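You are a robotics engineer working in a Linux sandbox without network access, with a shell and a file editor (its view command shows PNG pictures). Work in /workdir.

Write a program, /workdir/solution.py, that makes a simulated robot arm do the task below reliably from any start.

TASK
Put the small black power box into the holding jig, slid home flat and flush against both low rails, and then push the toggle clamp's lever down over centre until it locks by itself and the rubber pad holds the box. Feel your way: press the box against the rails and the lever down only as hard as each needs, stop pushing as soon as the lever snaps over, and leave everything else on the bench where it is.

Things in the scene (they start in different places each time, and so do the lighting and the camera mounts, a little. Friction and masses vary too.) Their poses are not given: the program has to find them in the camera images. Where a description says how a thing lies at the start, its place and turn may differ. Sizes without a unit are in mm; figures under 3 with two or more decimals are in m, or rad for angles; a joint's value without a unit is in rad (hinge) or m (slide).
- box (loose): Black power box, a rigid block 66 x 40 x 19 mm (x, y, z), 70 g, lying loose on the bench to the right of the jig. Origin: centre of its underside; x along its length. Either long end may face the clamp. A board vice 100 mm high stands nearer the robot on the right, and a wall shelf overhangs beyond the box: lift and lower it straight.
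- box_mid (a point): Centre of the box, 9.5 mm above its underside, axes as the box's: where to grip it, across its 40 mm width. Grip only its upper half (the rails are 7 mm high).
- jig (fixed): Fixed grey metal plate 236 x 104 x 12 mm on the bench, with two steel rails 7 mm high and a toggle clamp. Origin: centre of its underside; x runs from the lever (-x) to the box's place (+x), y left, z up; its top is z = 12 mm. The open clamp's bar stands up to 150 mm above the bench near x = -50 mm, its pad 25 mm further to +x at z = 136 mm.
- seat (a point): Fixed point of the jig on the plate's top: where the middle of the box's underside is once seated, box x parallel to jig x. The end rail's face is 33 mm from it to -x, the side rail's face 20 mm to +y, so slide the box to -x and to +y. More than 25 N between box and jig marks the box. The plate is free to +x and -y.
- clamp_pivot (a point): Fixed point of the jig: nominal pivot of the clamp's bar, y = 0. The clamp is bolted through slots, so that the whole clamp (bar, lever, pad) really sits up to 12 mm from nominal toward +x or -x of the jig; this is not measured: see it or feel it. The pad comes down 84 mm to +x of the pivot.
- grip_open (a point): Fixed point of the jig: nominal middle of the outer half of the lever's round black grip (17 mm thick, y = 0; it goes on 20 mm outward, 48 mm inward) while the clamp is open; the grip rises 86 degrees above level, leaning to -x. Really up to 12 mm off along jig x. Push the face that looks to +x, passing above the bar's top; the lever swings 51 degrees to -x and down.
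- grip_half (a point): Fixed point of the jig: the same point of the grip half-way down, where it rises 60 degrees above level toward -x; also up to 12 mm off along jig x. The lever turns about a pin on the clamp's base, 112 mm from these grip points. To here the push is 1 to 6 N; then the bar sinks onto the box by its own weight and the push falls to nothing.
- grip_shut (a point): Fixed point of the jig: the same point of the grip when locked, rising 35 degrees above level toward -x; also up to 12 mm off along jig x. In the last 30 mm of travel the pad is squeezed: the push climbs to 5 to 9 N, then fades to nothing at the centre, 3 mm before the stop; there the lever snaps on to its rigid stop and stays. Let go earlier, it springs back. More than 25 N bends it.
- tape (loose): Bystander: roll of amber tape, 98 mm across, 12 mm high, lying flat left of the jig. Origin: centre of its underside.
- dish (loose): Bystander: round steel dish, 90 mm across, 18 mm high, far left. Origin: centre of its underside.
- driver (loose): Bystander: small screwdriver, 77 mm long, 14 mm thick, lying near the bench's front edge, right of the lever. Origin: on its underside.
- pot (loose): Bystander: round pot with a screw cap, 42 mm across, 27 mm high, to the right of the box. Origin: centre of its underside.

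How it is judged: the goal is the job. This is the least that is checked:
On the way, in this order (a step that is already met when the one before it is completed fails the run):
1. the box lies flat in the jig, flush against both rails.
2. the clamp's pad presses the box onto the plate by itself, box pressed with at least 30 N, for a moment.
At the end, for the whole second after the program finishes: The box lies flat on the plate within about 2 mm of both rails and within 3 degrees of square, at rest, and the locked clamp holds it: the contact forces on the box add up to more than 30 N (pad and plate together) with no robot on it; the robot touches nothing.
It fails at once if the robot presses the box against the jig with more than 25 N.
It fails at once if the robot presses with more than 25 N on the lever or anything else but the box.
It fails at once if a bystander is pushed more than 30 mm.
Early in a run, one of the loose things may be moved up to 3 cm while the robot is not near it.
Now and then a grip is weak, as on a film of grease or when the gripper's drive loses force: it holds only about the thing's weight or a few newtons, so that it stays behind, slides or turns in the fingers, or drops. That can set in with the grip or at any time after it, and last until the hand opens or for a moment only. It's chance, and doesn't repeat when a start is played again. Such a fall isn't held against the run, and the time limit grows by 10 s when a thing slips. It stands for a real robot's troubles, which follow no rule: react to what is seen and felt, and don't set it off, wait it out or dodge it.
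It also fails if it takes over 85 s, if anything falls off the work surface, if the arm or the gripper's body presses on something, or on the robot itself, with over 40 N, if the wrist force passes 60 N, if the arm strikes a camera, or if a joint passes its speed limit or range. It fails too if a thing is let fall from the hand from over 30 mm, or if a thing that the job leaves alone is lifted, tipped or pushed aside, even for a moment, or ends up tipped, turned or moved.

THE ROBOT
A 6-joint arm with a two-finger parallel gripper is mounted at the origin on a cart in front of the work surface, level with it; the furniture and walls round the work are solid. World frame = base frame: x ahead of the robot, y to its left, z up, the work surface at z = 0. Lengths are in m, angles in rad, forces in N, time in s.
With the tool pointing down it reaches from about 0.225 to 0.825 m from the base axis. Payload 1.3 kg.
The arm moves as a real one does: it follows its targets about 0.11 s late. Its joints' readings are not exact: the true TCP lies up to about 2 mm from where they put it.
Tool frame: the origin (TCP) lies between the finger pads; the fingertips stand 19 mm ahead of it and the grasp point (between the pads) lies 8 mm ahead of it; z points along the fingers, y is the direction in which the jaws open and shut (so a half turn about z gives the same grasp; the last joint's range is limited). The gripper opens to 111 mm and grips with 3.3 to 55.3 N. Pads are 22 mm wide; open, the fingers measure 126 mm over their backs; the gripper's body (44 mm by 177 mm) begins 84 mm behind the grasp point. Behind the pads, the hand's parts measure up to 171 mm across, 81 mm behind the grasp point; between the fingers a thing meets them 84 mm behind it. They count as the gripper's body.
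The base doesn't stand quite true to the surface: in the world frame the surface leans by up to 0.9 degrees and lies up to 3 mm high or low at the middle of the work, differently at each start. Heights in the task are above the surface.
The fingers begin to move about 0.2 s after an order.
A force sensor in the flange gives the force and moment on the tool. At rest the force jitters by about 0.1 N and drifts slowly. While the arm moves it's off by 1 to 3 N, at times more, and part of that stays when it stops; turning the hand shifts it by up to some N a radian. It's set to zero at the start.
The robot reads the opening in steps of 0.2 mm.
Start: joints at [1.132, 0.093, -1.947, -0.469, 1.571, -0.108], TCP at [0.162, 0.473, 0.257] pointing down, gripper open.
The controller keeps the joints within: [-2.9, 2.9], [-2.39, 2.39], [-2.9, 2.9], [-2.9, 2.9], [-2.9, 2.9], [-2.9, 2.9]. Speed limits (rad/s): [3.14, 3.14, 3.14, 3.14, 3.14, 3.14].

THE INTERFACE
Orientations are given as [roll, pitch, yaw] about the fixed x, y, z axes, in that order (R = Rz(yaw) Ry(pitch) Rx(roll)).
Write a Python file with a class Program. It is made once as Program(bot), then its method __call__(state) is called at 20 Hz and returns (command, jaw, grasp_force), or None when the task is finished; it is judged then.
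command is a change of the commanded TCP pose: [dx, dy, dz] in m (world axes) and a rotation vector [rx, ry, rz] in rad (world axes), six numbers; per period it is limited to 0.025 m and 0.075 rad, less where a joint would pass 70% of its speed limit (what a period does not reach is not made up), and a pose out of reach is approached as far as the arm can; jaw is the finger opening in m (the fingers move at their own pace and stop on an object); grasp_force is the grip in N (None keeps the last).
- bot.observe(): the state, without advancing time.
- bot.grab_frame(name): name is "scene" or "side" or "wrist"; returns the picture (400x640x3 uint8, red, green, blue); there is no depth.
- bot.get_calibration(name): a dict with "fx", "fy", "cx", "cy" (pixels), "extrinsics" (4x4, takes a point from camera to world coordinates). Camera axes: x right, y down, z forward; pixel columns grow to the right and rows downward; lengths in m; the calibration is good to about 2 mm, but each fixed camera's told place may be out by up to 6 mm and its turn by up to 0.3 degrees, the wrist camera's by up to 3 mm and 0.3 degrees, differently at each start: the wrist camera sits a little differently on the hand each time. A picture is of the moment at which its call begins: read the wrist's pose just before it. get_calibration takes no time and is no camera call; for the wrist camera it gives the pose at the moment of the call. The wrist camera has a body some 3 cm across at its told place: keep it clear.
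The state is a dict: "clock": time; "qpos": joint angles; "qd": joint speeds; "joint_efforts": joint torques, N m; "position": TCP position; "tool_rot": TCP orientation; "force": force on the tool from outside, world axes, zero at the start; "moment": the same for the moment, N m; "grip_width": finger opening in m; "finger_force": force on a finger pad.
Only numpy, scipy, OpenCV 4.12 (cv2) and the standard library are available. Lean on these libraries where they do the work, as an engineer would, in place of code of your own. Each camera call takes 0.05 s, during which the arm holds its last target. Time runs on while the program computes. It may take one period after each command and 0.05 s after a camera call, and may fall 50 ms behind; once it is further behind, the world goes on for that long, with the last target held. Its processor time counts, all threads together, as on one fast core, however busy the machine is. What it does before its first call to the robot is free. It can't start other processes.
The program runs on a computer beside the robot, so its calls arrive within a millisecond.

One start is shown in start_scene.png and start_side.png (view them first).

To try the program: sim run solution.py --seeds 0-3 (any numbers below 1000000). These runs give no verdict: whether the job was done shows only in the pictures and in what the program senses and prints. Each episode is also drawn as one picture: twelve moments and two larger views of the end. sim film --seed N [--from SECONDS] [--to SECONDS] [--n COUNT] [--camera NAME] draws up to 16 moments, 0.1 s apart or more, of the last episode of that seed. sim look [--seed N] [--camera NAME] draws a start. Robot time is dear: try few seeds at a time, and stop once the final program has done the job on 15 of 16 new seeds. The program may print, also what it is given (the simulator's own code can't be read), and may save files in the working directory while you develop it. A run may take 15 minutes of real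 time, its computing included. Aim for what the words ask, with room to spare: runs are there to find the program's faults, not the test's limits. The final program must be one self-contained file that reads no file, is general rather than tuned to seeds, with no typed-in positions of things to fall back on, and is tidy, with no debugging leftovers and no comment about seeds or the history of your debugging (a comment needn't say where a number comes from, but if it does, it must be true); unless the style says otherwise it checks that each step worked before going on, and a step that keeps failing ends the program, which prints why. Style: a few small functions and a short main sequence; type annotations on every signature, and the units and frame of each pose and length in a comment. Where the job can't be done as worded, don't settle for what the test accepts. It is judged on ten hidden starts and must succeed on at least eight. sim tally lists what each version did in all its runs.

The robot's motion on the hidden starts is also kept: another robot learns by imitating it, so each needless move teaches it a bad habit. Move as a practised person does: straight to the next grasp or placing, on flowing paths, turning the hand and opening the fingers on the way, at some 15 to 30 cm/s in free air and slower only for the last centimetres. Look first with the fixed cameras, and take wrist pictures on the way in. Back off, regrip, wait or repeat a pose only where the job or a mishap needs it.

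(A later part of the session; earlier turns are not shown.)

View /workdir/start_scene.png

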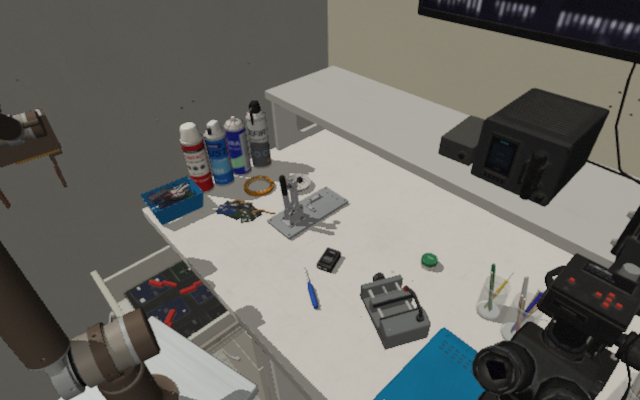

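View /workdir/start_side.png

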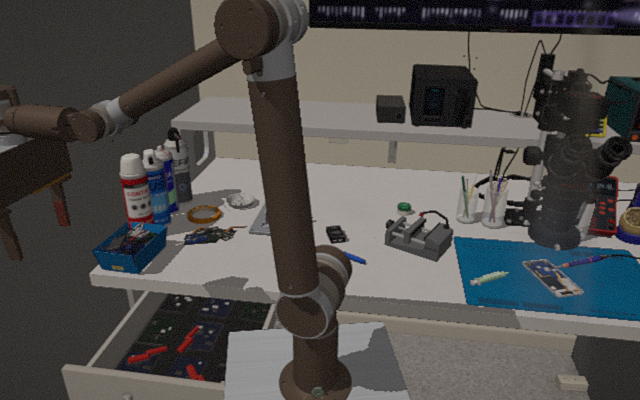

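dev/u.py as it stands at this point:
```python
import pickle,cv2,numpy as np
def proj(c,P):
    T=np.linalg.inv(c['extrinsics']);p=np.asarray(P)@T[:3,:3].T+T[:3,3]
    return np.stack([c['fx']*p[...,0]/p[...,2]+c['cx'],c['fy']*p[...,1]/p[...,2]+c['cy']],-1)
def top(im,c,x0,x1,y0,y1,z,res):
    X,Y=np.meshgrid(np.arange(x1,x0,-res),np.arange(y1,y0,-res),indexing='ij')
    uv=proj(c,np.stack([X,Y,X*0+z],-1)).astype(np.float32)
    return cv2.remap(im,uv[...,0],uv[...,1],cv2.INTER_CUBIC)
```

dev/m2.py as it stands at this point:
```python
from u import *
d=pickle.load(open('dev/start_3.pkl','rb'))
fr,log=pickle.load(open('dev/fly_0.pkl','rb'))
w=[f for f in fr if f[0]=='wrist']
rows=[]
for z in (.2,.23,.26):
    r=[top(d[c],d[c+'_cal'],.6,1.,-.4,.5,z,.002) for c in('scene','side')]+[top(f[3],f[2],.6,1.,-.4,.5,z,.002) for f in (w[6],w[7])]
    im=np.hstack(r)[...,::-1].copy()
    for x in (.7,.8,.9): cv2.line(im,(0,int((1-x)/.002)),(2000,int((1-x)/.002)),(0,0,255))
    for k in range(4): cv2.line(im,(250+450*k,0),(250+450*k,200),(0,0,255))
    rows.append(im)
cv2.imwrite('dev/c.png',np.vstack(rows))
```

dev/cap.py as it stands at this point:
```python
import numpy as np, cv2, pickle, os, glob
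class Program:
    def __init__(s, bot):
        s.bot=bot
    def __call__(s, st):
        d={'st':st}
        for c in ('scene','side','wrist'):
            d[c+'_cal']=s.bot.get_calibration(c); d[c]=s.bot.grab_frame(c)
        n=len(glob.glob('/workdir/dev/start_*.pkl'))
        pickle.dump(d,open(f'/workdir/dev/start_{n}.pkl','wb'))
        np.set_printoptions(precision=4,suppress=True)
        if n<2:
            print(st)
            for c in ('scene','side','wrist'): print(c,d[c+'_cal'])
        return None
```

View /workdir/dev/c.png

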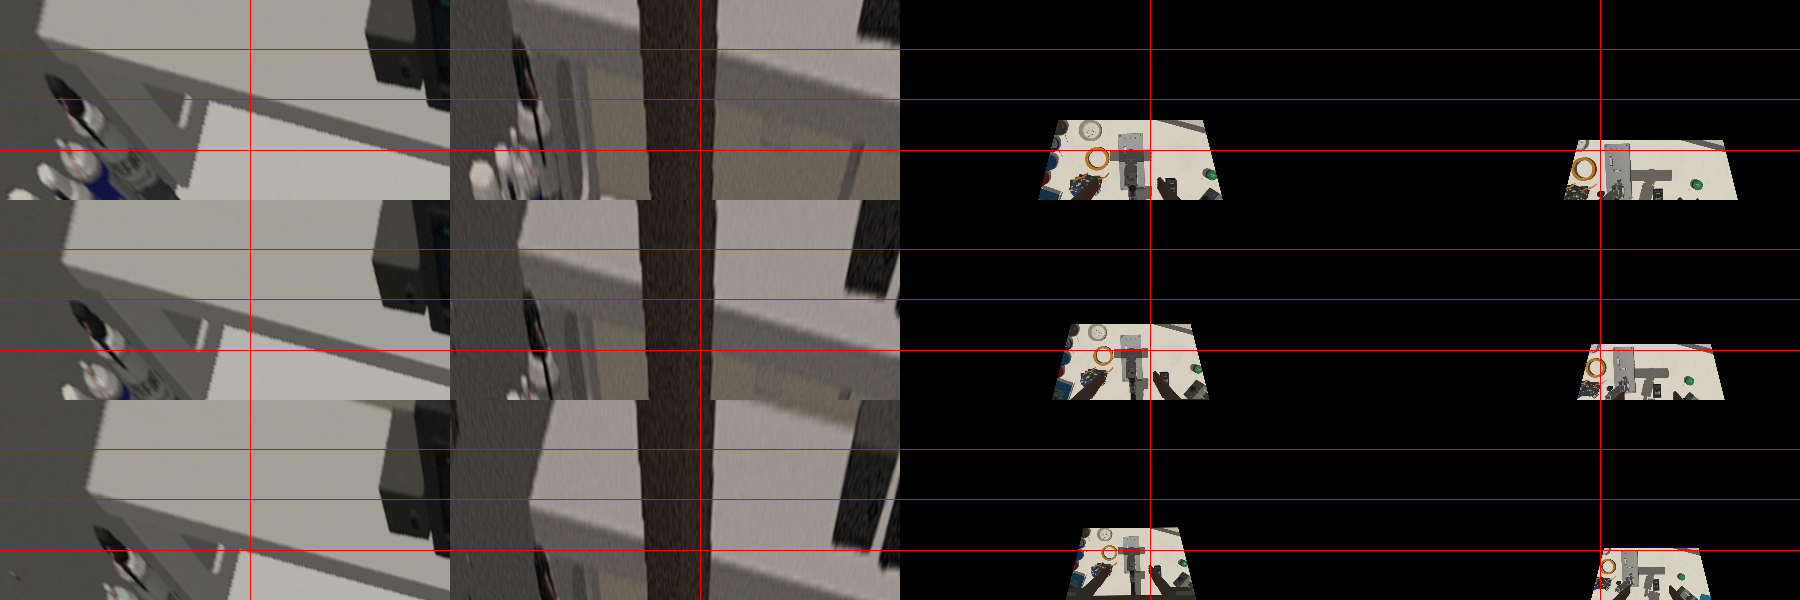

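```bash
cd /workdir; cat > dev/m2.py <<'E'
from u import *
from scipy.optimize import least_squares
from scipy.ndimage import map_coordinates as mc
V=[]
for n in range(8):
    d=pickle.load(open(f'dev/start_{n}.pkl','rb'))
    V+= [('scene',d['scene'],d['scene_cal'],np.linspace(-.2,.1,10)),('side',d['side'],d['side_cal'],np.linspace(-.25,-.08,10))]
for n in range(2):
    fr,log=pickle.load(open(f'dev/fly_{n}.pkl','rb')); w=[f for f in fr if f[0]=='wrist']
    V+=[('wrist',w[6][3],w[6][2],np.linspace(-.06,-.03,10)),('wrist',w[7][3],w[7][2],np.linspace(-.21,-.18,10))]
def line(p,y): return np.stack([p[0]+p[1]*y,y,p[2]+0*y],-1)
for name,p0,sg in (('top',[.757,.27,.245],-1),('bottom',[.757,.27,.22],1)):
  p=np.array(p0)
  for it in range(2):
    O=[]
    for k,im,c,ys in V:
        uv=proj(c,line(p,ys)); g=cv2.GaussianBlur(im.mean(2),(0,0),1); W=25 if k=='wrist' else 6
        s=np.arange(-W,W,.25); pr=mc(g,[uv[:,1:]+s,uv[:,:1]+0*s],order=1,mode='nearest'); gr=np.gradient(pr,axis=1)*sg
        uv[:,1]+=s[gr.argmax(1)]; O.append(uv)
    def res(p):
        r=[]
        for (k,im,c,ys),o in zip(V,O):
            a,b=proj(c,line(p,ys[[0,-1]])); t=(b-a)/np.linalg.norm(b-a); r.append((o-a)@[-t[1],t[0]])
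        return np.concatenate(r)
    r=least_squares(res,p,loss='soft_l1',f_scale=2); p=r.x
  print(name,p,np.median(r.fun.reshape(-1,10),1).round(1))
E
python3 dev/m2.py; sim run dev/cap.py --seeds 8-23 | grep -c ran
```

```text
top [0.76081746 0.26856769 0.23892074] [ 0.8 -1.   2.1 -3.  -0.6  0.1 -0.5  0.3  0.3 -0.1  0.4 -1.1  2.8  2.3
 -0.1  0.  -3.6 -4.8 11.  12.5]
bottom [0.76364283 0.27338644 0.20976151] [ 1.2 -0.9  2.3 -2.8 -0.4  0.2  0.1  0.4  0.6 -0.   1.  -1.1  3.   2.3
  0.3  0.2 -7.6 -6.3  3.2  6.4]
16
```

```bash
cd /workdir; cat > dev/m3.py <<'E'
from u import *
import time
cv2.setNumThreads(1)
from scipy.ndimage import map_coordinates as mc
def plan(im,c,centre,half,z,res):
    n=int(half/res); g=np.arange(-n,n+1)*res
    X,Y=np.meshgrid(centre[0]+g,centre[1]+g)
    uv=proj(c,np.stack([X,Y,X*0+z],-1)).astype(np.float32)
    return cv2.remap(im,uv[...,0],uv[...,1],cv2.INTER_LINEAR,borderMode=cv2.BORDER_REPLICATE)
def rect(size,yaw,res,n,grow=0):
    t=np.zeros((2*n+1,2*n+1),np.uint8)
    pts=cv2.boxPoints(((n,n),((size[0]+2*grow)/res,(size[1]+2*grow)/res),np.degrees(yaw)))
    cv2.fillConvexPoly(t,np.round(pts*16).astype(np.int32),255,cv2.LINE_AA,4); return t.astype(np.float32)/255
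def ugrad(a,k):
    gx,gy=cv2.Sobel(a,-1,1,0),cv2.Sobel(a,-1,0,1); m=np.hypot(gx,gy)+k
    return np.dstack([gx/m,gy/m])
def find(pl,size,res,yaws,k):
    G=ugrad(pl,k); n=int(np.hypot(*size)/2/res)+3; best=[]
    for y in yaws:
        t=-rect(size,y,res,n); T=np.dstack([cv2.Sobel(t,-1,1,0),cv2.Sobel(t,-1,0,1)]); T/=np.linalg.norm(T,axis=2).sum()
        s=cv2.matchTemplate(G,T,cv2.TM_CCORR); _,v,_,l=cv2.minMaxLoc(s); best.append((v,(np.array(l)+n-pl.shape[0]//2)*res,y))
    return max(best,key=lambda b:b[0])
ims=[]
for i in range(24):
    d=pickle.load(open(f'dev/start_{i}.pkl','rb')); g=np.log(d['scene'].mean(2).astype(np.float32)+8)
    t0=time.time();c0=np.array([.6,0]); pl=plan(g,d['scene_cal'],c0,.3,.010,.003)
    v,p,y=find(pl,(.24,.108),.003,np.radians(np.arange(-40,41,2.5)),.4); p=p+c0; t1=time.time()
    c1=np.array([.57,-.17]); pl=plan(g,d['scene_cal'],c1,.2,.010,.003)
    v2,p2,y2=find(pl,(.076,.052),.003,np.radians(np.arange(-90,90,7.5)),1.5); p2=p2+c1
    n=np.array([.965,-.261]); ex=np.array([np.cos(y),np.sin(y)]); ey=np.array([-ex[1],ex[0]]); eb=np.array([np.cos(y2),np.sin(y2)])
    print(i,'%.2f'%v,p.round(3),np.degrees(y).round(1),'cam in %.0f'%(1000*((p+.125*ex-.007*ey)@n+.015-.7355)),'| %.2f'%v2,p2.round(3),np.degrees(y2).round(),'cam in %.0f'%(1000*((p2+.081*eb)@n+.015-.7355)),'rel',np.round([(p2-p)@ex,(p2-p)@ey],3),'%.3f %.3f'%(t1-t0,time.time()-t1))
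    im=top(d['scene'],d['scene_cal'],.42,.8,-.33,.2,.01,.0016)[...,::-1].copy()
    for pp,yy,s in((p,y,(.24,.108)),(p2,y2,(.076,.052))):
        q=cv2.boxPoints((tuple(pp),s,np.degrees(yy))); cv2.polylines(im,[np.int32(np.c_[.2-q[:,1],.8-q[:,0]]/.0016)],True,(0,0,255))
    ims.append(im)
cv2.imwrite('dev/a.png',np.vstack([np.hstack(ims[i:i+6]) for i in range(0,24,6)]))
E
python3 dev/m3.py
```

View /workdir/dev/a.png

```text
0 0.49 [0.627 0.066] 17.5 cam in -24 | 0.39 [ 0.486 -0.17 ] 15.0 cam in -137 rel [-0.205 -0.183] 0.271 0.085
1 0.57 [ 0.588 -0.015] -17.5 cam in -25 | 0.34 [ 0.597 -0.236] 15.0 cam in -13 rel [ 0.075 -0.208] 0.239 0.090
2 0.54 [ 0.591 -0.063] 12.5 cam in -20 | 0.35 [ 0.552 -0.212] 15.0 cam in -62 rel [-0.07  -0.137] 0.212 0.085
3 0.60 [0.633 0.033] 2.5 cam in 3 | 0.40 [ 0.507 -0.119] 0.0 cam in -122 rel [-0.133 -0.146] 0.217 0.089
4 0.64 [ 0.633 -0.003] -7.5 cam in 16 | 0.38 [ 0.54  -0.167] 7.0 cam in -81 rel [-0.071 -0.175] 0.236 0.094
5 0.51 [ 0.612 -0.027] 5.0 cam in -3 | 0.35 [ 0.588 -0.203] 7.0 cam in -25 rel [-0.039 -0.173] 0.217 0.089
6 0.58 [0.618 0.036] -5.0 cam in -9 | 0.39 [ 0.534 -0.197] -22.0 cam in -73 rel [-0.063 -0.239] 0.222 0.088
7 0.60 [0.597 0.069] -7.5 cam in -38 | 0.33 [ 0.537 -0.11 ] 30.0 cam in -116 rel [-0.036 -0.185] 0.217 0.092
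8 0.62 [0.606 0.018] -12.5 cam in -15 | 0.31 [ 0.69 -0.14] 22.0 cam in 46 rel [ 0.116 -0.136] 0.226 0.088
9 0.59 [0.567 0.027] -17.5 cam in -56 | 0.47 [ 0.474 -0.077] 0.0 cam in -165 rel [-0.057 -0.127] 0.211 0.085
10 0.57 [0.66  0.087] 10.0 cam in 10 | 0.41 [ 0.597 -0.152] 0.0 cam in -27 rel [-0.104 -0.224] 0.195 0.084
11 0.55 [ 0.597 -0.039] 10.0 cam in -18 | 0.36 [ 0.528 -0.17 ] -7.0 cam in -86 rel [-0.091 -0.117] 0.212 0.089
12 0.60 [0.591 0.03 ] -10.0 cam in -33 | 0.51 [ 0.597 -0.101] -22.0 cam in -38 rel [ 0.029 -0.128] 0.228 0.085
13 0.48 [ 0.594 -0.009] 12.5 cam in -31 | 0.31 [ 0.66  -0.134] 15.0 cam in 21 rel [ 0.037 -0.136] 0.213 0.085
14 0.63 [ 0.588 -0.057] -15.0 cam in -13 | 0.41 [ 0.531 -0.221] 15.0 cam in -80 rel [-0.013 -0.173] 0.236 0.086
15 0.60 [0.603 0.009] -7.5 cam in -16 | 0.45 [ 0.561 -0.113] -7.0 cam in -69 rel [-0.026 -0.126] 0.229 0.086
16 0.60 [ 0.594 -0.075] -5.0 cam in -3 | 0.44 [ 0.66  -0.185] -15.0 cam in 46 rel [ 0.075 -0.104] 0.214 0.082
17 0.62 [0.63  0.045] -5.0 cam in -0 | 0.49 [ 0.552 -0.056] -7.0 cam in -93 rel [-0.069 -0.107] 0.220 0.092
18 0.61 [0.582 0.054] -15.0 cam in -48 | 0.41 [ 0.561 -0.11 ] -7.0 cam in -70 rel [ 0.022 -0.164] 0.218 0.087
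19 0.64 [ 0.612 -0.024] -15.0 cam in 1 | 0.39 [ 0.573 -0.161] 30.0 cam in -68 rel [-0.002 -0.142] 0.214 0.086
20 0.56 [0.648 0.075] 0.0 cam in 8 | 0.45 [ 0.639 -0.134] 15.0 cam in 1 rel [-0.009 -0.209] 0.291 0.147
21 0.63 [ 0.609 -0.021] -15.0 cam in -2 | 0.47 [ 0.621 -0.158] -15.0 cam in 1 rel [ 0.047 -0.129] 0.311 0.087
22 0.53 [0.627 0.039] 5.0 cam in -6 | 0.31 [ 0.636 -0.173] 22.0 cam in 3 rel [-0.01  -0.212] 0.233 0.104
23 0.59 [ 0.627 -0.015] -12.5 cam in 14 | 0.35 [ 0.672 -0.152] 7.0 cam in 42 rel [ 0.074 -0.124] 0.214 0.098
```

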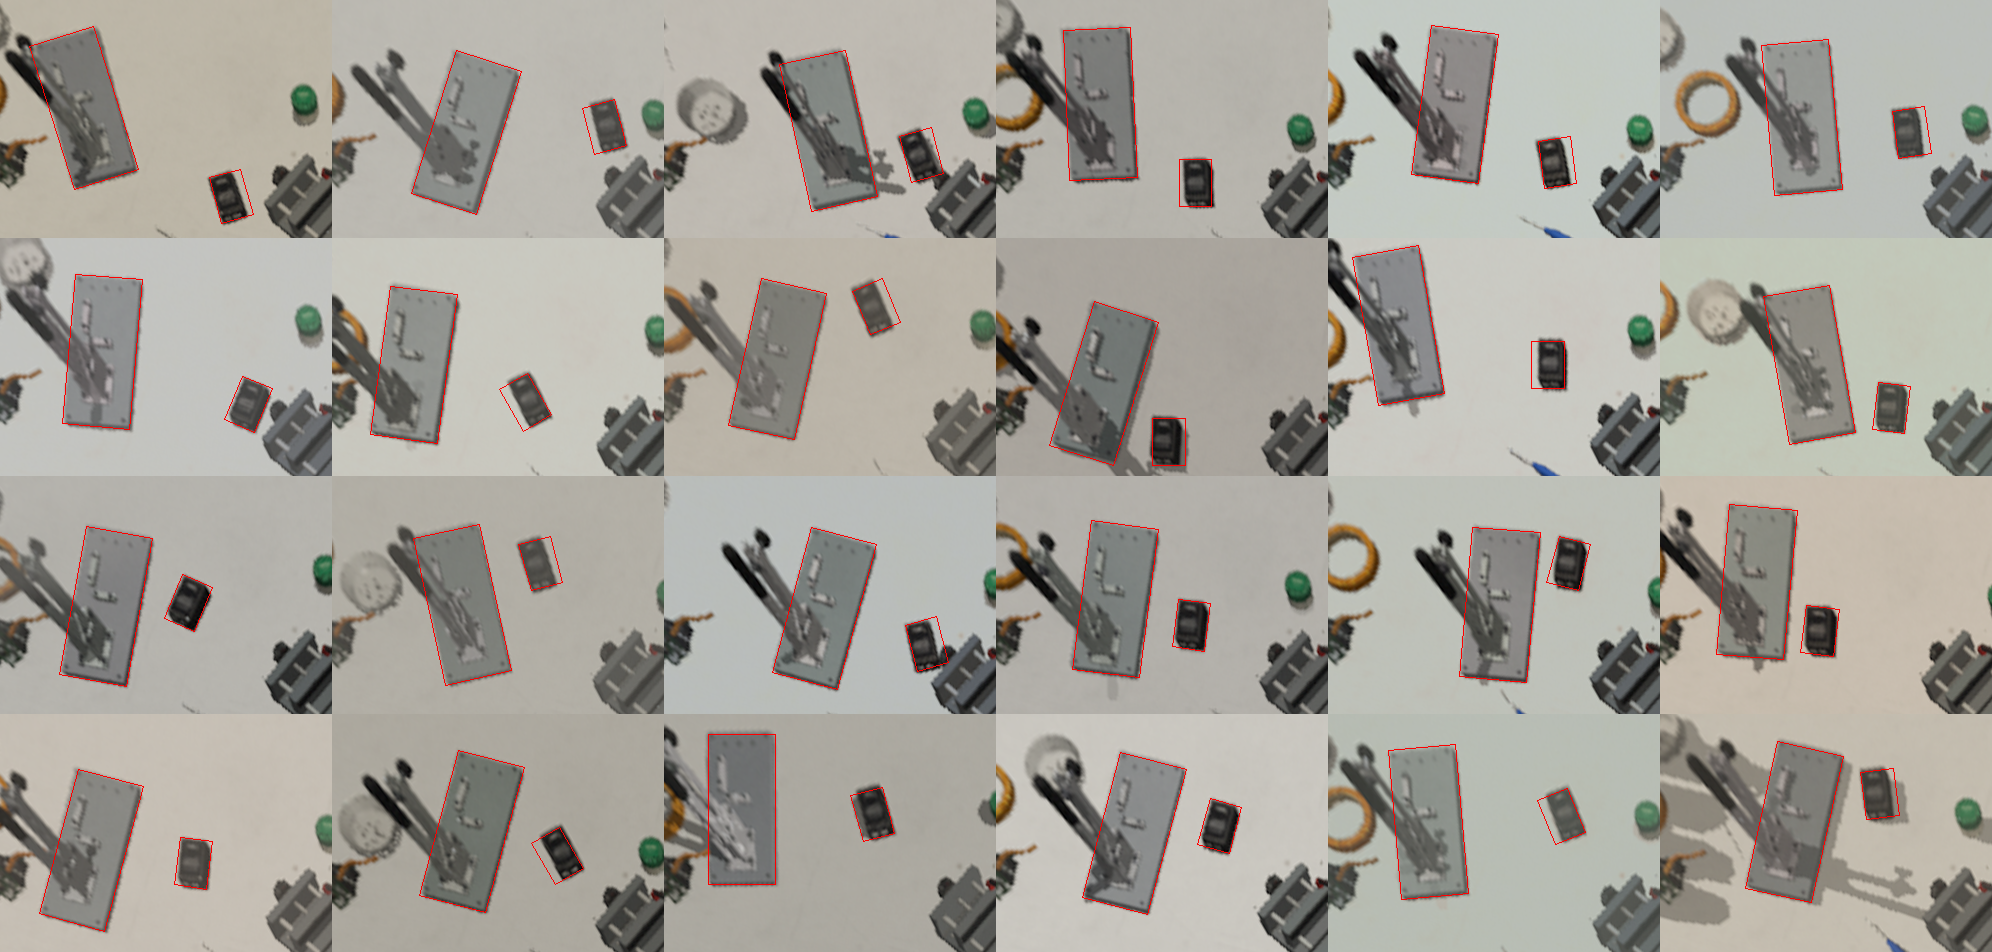

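```bash
cd /workdir; cat > dev/probe.py <<'E'
import numpy as np, cv2, pickle, os, glob
from scipy.spatial.transform import Rotation as R
np.set_printoptions(precision=4,suppress=True,linewidth=150)
class Program:
    def __init__(s, bot):
        s.bot=bot; s.g=s.main(); s.fr=[]; s.log=[]; s.jaw=.111
    def __call__(s, st):
        s.st=st; r=next(s.g,None); s.log.append((st,s.p.copy())); return r
    def snap(s,cams=('wrist',)):
        for c in cams:
            s.fr.append((c,s.bot.observe(),s.bot.get_calibration(c),s.bot.grab_frame(c)))
    def go(s,p,yaw,T,hold=8):
        d=np.r_[p,yaw]-s.p
        N=int(T*20); t=np.linspace(0,1,N+1); w=np.diff(t*t*(3-2*t))
        for k in w:
            s.p=s.p+d*k; yield np.r_[d[:3]*k,0,0,d[3]*k],s.jaw,None
        for i in range(hold): yield np.zeros(6),s.jaw,None
    def probe(s,v,n,name):
        f0=s.st['force'].copy(); v=np.array(v)/20; L=[]
        for i in range(n):
            L.append((s.p[:3].copy(),s.st['position'],s.st['force']-f0))
            if np.linalg.norm(s.st['force']-f0)>3: break
            s.p[:3]+=v; yield np.r_[v,0,0,0],s.jaw,None
        for j in range(8):
            yield np.zeros(6),s.jaw,None
            L.append((s.p[:3].copy(),s.st['position'],s.st['force']-f0))
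        print(name,i,n)
        for a in L[-14:]: print(a[0]*1000,a[1]*1000,a[2].round(2))
    def main(s):
        s.p=np.array([.1623,.4726,.2575,1.24]); y=-.262
        yield from s.go([.58,.04,.24],0,2.8); s.snap()
        yield from s.go([.55,-.12,.13],0,1.4); s.snap()
        yield from s.go([.61,-.14,.075],y,1); s.snap(); s.jaw=.06
        yield from s.probe([.00965,-.00261,0],90,'forward')
        yield from s.go([.61,-.14,.075],y,.6,0); s.snap(); s.jaw=0
        yield from s.go([.61,-.14,.03],y,.6)
        yield from s.probe([0,0,-.01],40,'bench');s.snap()
        yield from s.go([.61,-.14,.033],y,.4,0)
        yield from s.go([.667,-.15,.033],y,.8); s.snap(('scene','side'))
        yield from s.probe([0,0,.01],70,'up')
        yield from s.go([.667,-.15,.033],y,.5,0)
        n=len(glob.glob('/workdir/dev/probe_*.pkl'))
        pickle.dump((s.fr,s.log),open(f'/workdir/dev/probe_{n}.pkl','wb'))
E
sim run dev/probe.py --seeds 3
cat > dev/fk.py <<'E'
import pickle,numpy as np
from scipy.optimize import least_squares
from scipy.spatial.transform import Rotation as R
np.set_printoptions(precision=4,suppress=True,linewidth=150)
fr,log=pickle.load(open('dev/fly_0.pkl','rb'))
q=np.array([s['qpos'] for s in log]);P=np.array([s['position'] for s in log]);Rm=R.from_euler('xyz',[s['tool_rot'] for s in log]).as_matrix()
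a2=q[:,1];a3=a2-q[:,2];a4=a3+q[:,3]
print(np.c_[a3,a4,[s['tool_rot'][1] for s in log]][::30])
c,s=np.cos(q[:,0]),np.sin(q[:,0]); loc=np.c_[c*P[:,0]+s*P[:,1],-s*P[:,0]+c*P[:,1],P[:,2]]
tz=Rm[:,:,2]; tzl=np.c_[c*tz[:,0]+s*tz[:,1],-s*tz[:,0]+c*tz[:,1],tz[:,2]]
def res(p):
    o=np.zeros((len(q),3))+p[:3]
    for a,(l,m) in zip((a2,a3,a4),p[3:9].reshape(3,2)): o+=np.c_[l*np.sin(a)+m*np.cos(a),0*a,l*np.cos(a)-m*np.sin(a)]
    return (o+p[9]*tzl-loc).ravel()
r=least_squares(res,np.zeros(10));print(r.x,abs(r.fun).max())
E
python3 dev/fk.py
```

```text
seed 3: ran (22.35 s)
  peaks (forces smoothed over 0.04 s; joint_speed as a share of its limit): {'wrist_N': 9.43, 'joint_speed': 0.22}
  printed:
    forward 89 90
    [ 650.53  -150.962   75.   ] [ 649.678  -150.4549   74.98  ] [ 0.04 -0.23 -0.59]
    [ 651.0125 -151.0925   75.    ] [ 650.1578 -150.5889   74.9619] [-0.24 -0.13 -0.19]
    [ 651.495 -151.223   75.   ] [ 650.656  -150.7179   74.9967] [ 0.07 -0.12 -0.33]
    [ 651.9775 -151.3535   75.    ] [ 651.1244 -150.8555   74.9882] [-0.25 -0.44 -0.31]
    [ 652.46  -151.484   75.   ] [ 651.5988 -150.9846   74.9636] [-0.23  0.04 -0.34]
    [ 652.9425 -151.6145   75.    ] [ 652.0834 -151.1005   74.9711] [ 0.19 -0.23 -0.23]
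    [ 653.425 -151.745   75.   ] [ 653.0512 -151.3758   74.9906] [ 0.12 -0.27 -0.2 ]
    [ 653.425 -151.745   75.   ] [ 653.3425 -151.4495   75.0004] [ 0.13 -0.47 -0.2 ]
    [ 653.425 -151.745   75.   ] [ 653.4418 -151.4818   74.9862] [-0.02 -0.1  -0.13]
    [ 653.425 -151.745   75.   ] [ 653.4776 -151.4955   74.9794] [-0.26 -0.17 -0.22]
    [ 653.425 -151.745   75.   ] [ 653.4902 -151.4883   74.9841] [-0.1  -0.36 -0.41]
    [ 653.425 -151.745   75.   ] [ 653.4784 -151.4814   74.9529] [-0.13 -0.16 -0.33]
    [ 653.425 -151.745   75.   ] [ 653.4901 -151.4945   74.9738] [ 0.02 -0.2  -0.28]
    [ 653.425 -151.745   75.   ] [ 653.5089 -151.4984   75.0019] [-0.14 -0.02 -0.28]
    bench 28 40
    [ 610.  -140.    18.5] [ 610.0629 -139.7767   19.437 ] [ 0.13  0.13 -0.14]
    [ 610. -140.   18.] [ 610.0723 -139.7892   18.9489] [ 0.31  0.01 -0.08]
    [ 610.  -140.    17.5] [ 610.0675 -139.7672   18.4384] [ 0.46 -0.26 -0.15]
    [ 610. -140.   17.] [ 610.0811 -139.8041   17.9423] [ 0.27 -0.35 -0.16]
    [ 610.  -140.    16.5] [ 610.091  -139.8221   17.6407] [-1.13  0.21  1.46]
    [ 610. -140.   16.] [ 610.1835 -139.8472   17.62  ] [-2.43  0.72  3.12]
    [ 610. -140.   16.] [ 610.2128 -139.8839   17.5619] [-4.88  1.24  6.09]
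    [ 610. -140.   16.] [ 610.2495 -139.8677   17.5711] [-6.23  1.62  7.44]
    [ 610. -140.   16.] [ 610.2059 -139.8653   17.5242] [-5.77  1.42  7.27]
    [ 610. -140.   16.] [ 610.2159 -139.8634   17.5422] [-5.73  1.64  7.37]
    [ 610. -140.   16.] [ 610.2086 -139.8804   17.5353] [-5.57  1.66  7.11]
    [ 610. -140.   16.] [ 610.2147 -139.8631   17.5475] [-5.56  1.55  7.26]
    [ 610. -140.   16.] [ 610.2137 -139.8775   17.5485] [-5.76  1.62  7.24]
    [ 610. -140.   16.] [ 610.2146 -139.8641   17.539 ] [-5.8   1.46  7.12]
    up 69 70
    [ 667. -150.   65.] [ 667.0991 -149.6277   64.0403] [ 0.49 -0.04 -0.33]
    [ 667.  -150.    65.5] [ 667.1024 -149.6212   64.5306] [0.23 0.39 0.03]
    [ 667. -150.   66.] [ 667.1007 -149.6333   65.0568] [ 0.04  0.39 -0.18]
    [ 667.  -150.    66.5] [ 667.0978 -149.6394   65.5356] [0.06 0.71 0.2 ]
    [ 667. -150.   67.] [ 667.0986 -149.5991   66.0378] [ 0.09  0.4  -0.12]
    [ 667.  -150.    67.5] [ 667.0992 -149.6321   66.5219] [ 0.22  0.07 -0.58]
    [ 667. -150.   68.] [ 667.103  -149.6204   67.5462] [ 0.06  0.17 -0.36]
    [ 667. -150.   68.] [ 667.1872 -149.6449   67.9258] [ 0.   -0.02 -0.32]
    [ 667. -150.   68.] [ 667.201  -149.6808   68.1055] [-0.11  0.21 -0.22]
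    [ 667. -150.   68.] [ 667.1553 -149.6534   68.066 ] [-0.43  0.25 -0.44]
    [ 667. -150.   68.] [ 667.1142 -149.6133   67.9816] [-0.15  0.27 -0.43]
    [ 667. -150.   68.] [ 667.1478 -149.6299   68.0694] [-0.28 -0.12 -0.39]
    [ 667. -150.   68.] [ 667.1361 -149.6555   68.0763] [-0.16  0.2  -0.41]
    [ 667. -150.   68.] [ 667.1264 -149.6414   68.0371] [-0.13  0.14 -0.34]
seed 3 drawn, picture: /workdir/pics/film_27_3.png
1 run
[[ 2.0469  1.5874  0.0171]
 [ 2.0646  1.5628 -0.0081]
 [ 2.0491  1.5542 -0.0167]
 [ 2.0352  1.5543 -0.0166]
 [ 2.0734  1.5554 -0.0173]
 [ 2.0896  1.5559 -0.0113]
 [ 2.1048  1.5613 -0.0178]
 [ 2.3132  1.5499 -0.0222]]
[-0.      0.0537  0.206   0.4106  0.      0.3373 -0.      0.1582  0.      0.2048] 3.3306690738754696e-16
```

```bash
cd /workdir; sim film --seed 3 --from 6.5 --to 11.5 --n 12 --camera wrist
```

View /workdir/pics/film_27_3.png

```text
picture: /workdir/pics/part_0_3.png
```

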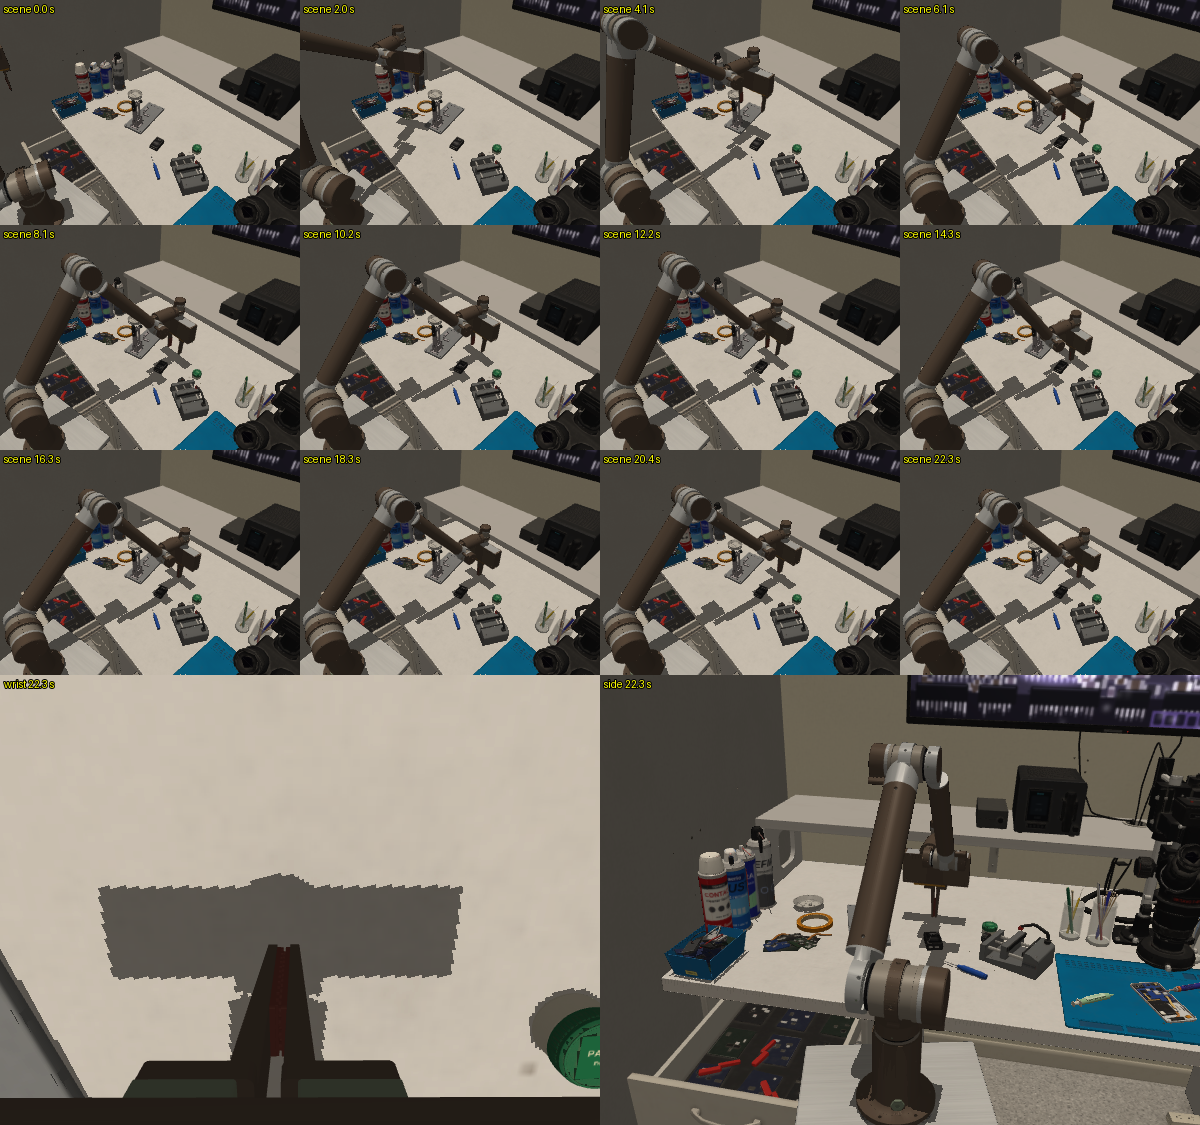

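```bash
cd /workdir; cat > dev/vis.py <<'E'
from __future__ import annotations
from collections.abc import Callable
from typing import NamedTuple
import cv2
import numpy as np
from scipy.ndimage import map_coordinates
from scipy.optimize import least_squares
from scipy.spatial.transform import Rotation
Array = np.ndarray
cv2.setNumThreads(1)
class View(NamedTuple):
    grey: Array
    lens: Array
    eye: Array
def pose_of(x=0.,y=0.,z=0.,yaw=0.,pitch=0.): return np.array([x,y,z,yaw,pitch,0.])
def place(pose, points):
    return points @ Rotation.from_euler("ZYX", pose[3:]).as_matrix().T + pose[:3]
def project(view, points):
    rays = (points - view.eye) @ view.lens.T
    return rays[..., :2] / rays[..., 2:]
def mkview(im,c):
    K=np.array([[c['fx'],0,c['cx']],[0,c['fy'],c['cy']],[0,0,1]]);E=np.array(c['extrinsics'])
    return View(im.astype(np.float32).mean(2)+8,K@E[:3,:3].T,E[:3,3])
def outline_edges(view, points, reach):
    hull = cv2.convexHull(project(view, points).astype(np.float32))[:, 0]
    sides = np.roll(hull, -1, 0) - hull
    ends = np.cumsum(np.linalg.norm(sides, axis=1))
    along = np.linspace(0, ends[-1], 90, endpoint=False)
    i = np.searchsorted(ends, along)
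    tangents = sides[i] / np.linalg.norm(sides[i], axis=1, keepdims=True)
    spots = hull[i] + sides[i] - tangents * (ends[i] - along)[:, None]
    normals = tangents[:, ::-1] * [1, -1]
    steps = np.arange(-reach - 2, reach + 2.1, 0.5)
    lines = spots[:, None] + normals[:, None] * steps[:, None]
    grey = map_coordinates(cv2.morphologyEx(view.grey, cv2.MORPH_OPEN, np.ones((3, 3))), [lines[..., 1], lines[..., 0]], order=1)
    contrast = np.log((grey[:, 6:-2]+1) / (grey[:, 2:-6]+1))
    best = contrast.argmax(1)[:, None] + 4
    rise = np.maximum(np.gradient(grey, axis=1), 0) * (abs(np.arange(len(steps)) - best) <= 3) + 1e-9
    found = contrast.max(1) > 0.3
    return (spots + normals * (rise @ steps / rise.sum(1))[:, None])[found], normals[found]
def outline_misfit(view, points, edges, normals):
    return (normals @ project(view, points).T).max(1) - (edges * normals).sum(1)
def draw(view,pts,e,n,pad=15,k=4):
    uv=project(view,pts); a=np.maximum(uv.min(0).astype(int)-pad,0); b=uv.max(0).astype(int)+pad
    im=cv2.cvtColor(cv2.resize((255*(view.grey[a[1]:b[1],a[0]:b[0]]/263)**.6).astype(np.uint8),None,fx=k,fy=k,interpolation=cv2.INTER_CUBIC),cv2.COLOR_GRAY2BGR)
    cv2.polylines(im,[cv2.convexHull(((uv-a+.5)*k).astype(np.int32))],True,(0,255,0))
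    for q in (e-a+.5)*k: cv2.circle(im,(int(q[0]),int(q[1])),2,(0,0,255),-1)
    return im
def sheet(ims,fn,W=1900):
    rows=[[]];w=0
    for im in ims:
        if w+im.shape[1]>W: rows.append([]);w=0
        rows[-1].append(im);w+=im.shape[1]
    out=[]
    for r in rows:
        if not r: continue
        o=np.zeros((max(i.shape[0] for i in r),W,3),np.uint8);x=0
        for i in r: o[:i.shape[0],x:x+i.shape[1]]=i[:,:W];x+=i.shape[1]
        out.append(o)
    cv2.imwrite(fn,np.vstack(out))
E
cat > dev/cal.py <<'E'
from vis import *
import pickle
np.set_printoptions(precision=2,suppress=True,linewidth=150)
D=[]
for i in range(24):
    d=pickle.load(open(f'dev/start_{i}.pkl','rb')); D.append((i,mkview(d['wrist'],d['wrist_cal']),d['st'],(-1,)))
for fn,seed in (('fly_0',3),('fly_1',4),('probe_0',3)):
    fr,log=pickle.load(open(f'dev/{fn}.pkl','rb'))
    for f in [f for f in fr if f[0]=='wrist'][-5:]:
        if f[1]['grip_width']>.05: D.append((seed,mkview(f[3],f[2]),f[1],(-1,1)))
# half widths: pad, finger tip, finger root; back of tip, back at root
def finger(m,w,s):
    hp,ht,hr,bt,br,zt,zp,zf=m
    P=[(x*hp,0,z) for x in(-1,1) for z in(zp,-35)]+[(ht,3,zt),(ht,bt,zt),(hr,br,-35)]
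    P=np.array(P)*1e-3; P[:,1]=s*(P[:,1]+w/2); return P
def W(st,P): return Rotation.from_euler('xyz',st['tool_rot']).apply(P)+st['position']
x=np.r_[11,11,11,7,9,19,19,0,np.zeros(72)]
for it,reach in enumerate((8,5,3,3)):
    E=[(sd,v,st,s,outline_edges(v,W(st,finger(x[:8],st['grip_width'],s)+x[8+3*sd:11+3*sd]*1e-3),reach)) for sd,v,st,ss in D for s in ss]
    def res(x): return np.concatenate([outline_misfit(v,W(st,finger(x[:8],st['grip_width'],s)+x[8+3*sd:11+3*sd]*1e-3),*e) for sd,v,st,s,e in E]+[x[8:]*.1,x[8:].reshape(-1,3).mean(0)*[10,10,1],[x[7],(x[5]-19)*.3]])
    r=least_squares(res,x,loss='soft_l1',f_scale=.4,max_nfev=15); x=r.x; print(x[:8],np.median(abs(r.fun)))
print(x[8:].reshape(-1,3).T)
sheet([draw(v,W(st,finger(x[:8],st['grip_width'],s)+x[8+3*sd:11+3*sd]*1e-3),*e) for sd,v,st,s,e in E[:2]+E[24:28]+E[-4:]],'dev/a.png')
E
python3 dev/cal.py
```

View /workdir/dev/a.png

```text
[10.47 10.27  9.7   6.87  8.55 16.19 15.86  0.  ] 0.4370140300033256
[10.49 11.8  10.84  5.88  8.08 13.07 15.97 -0.  ] 0.4847109933425031
[10.21 11.62 11.27  6.45  8.09 13.9  16.07 -0.  ] 0.4758836611953319
[10.19 11.73 11.33  6.4   8.08 13.65 15.88 -0.  ] 0.45440933889065604
[[-1.3  -1.45 -1.85 -0.07  0.2   0.42  0.52 -0.52 -1.67 -2.57 -0.64 -1.54  0.23 -1.21  1.19  0.17 -0.97  1.8  -2.25 -1.1  -0.54  0.78 -1.21 -0.79]
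 [-1.95  1.1   0.7  -0.06 -0.01  0.28  1.5  -0.34 -1.71  0.81  1.27 -1.24 -0.24  0.7  -2.04  1.68  0.01 -0.04  0.47 -1.44  0.3   0.14  0.49  0.58]
 [-1.2  -2.38 -0.21 -1.38  2.28  1.24 -4.48 -1.15  0.33  1.14  0.18  1.06 -0.92 -1.18 -4.6  -1.6  -3.26 -2.29 -1.12  0.65 -0.89 -0.89  0.51 -2.62]]
```

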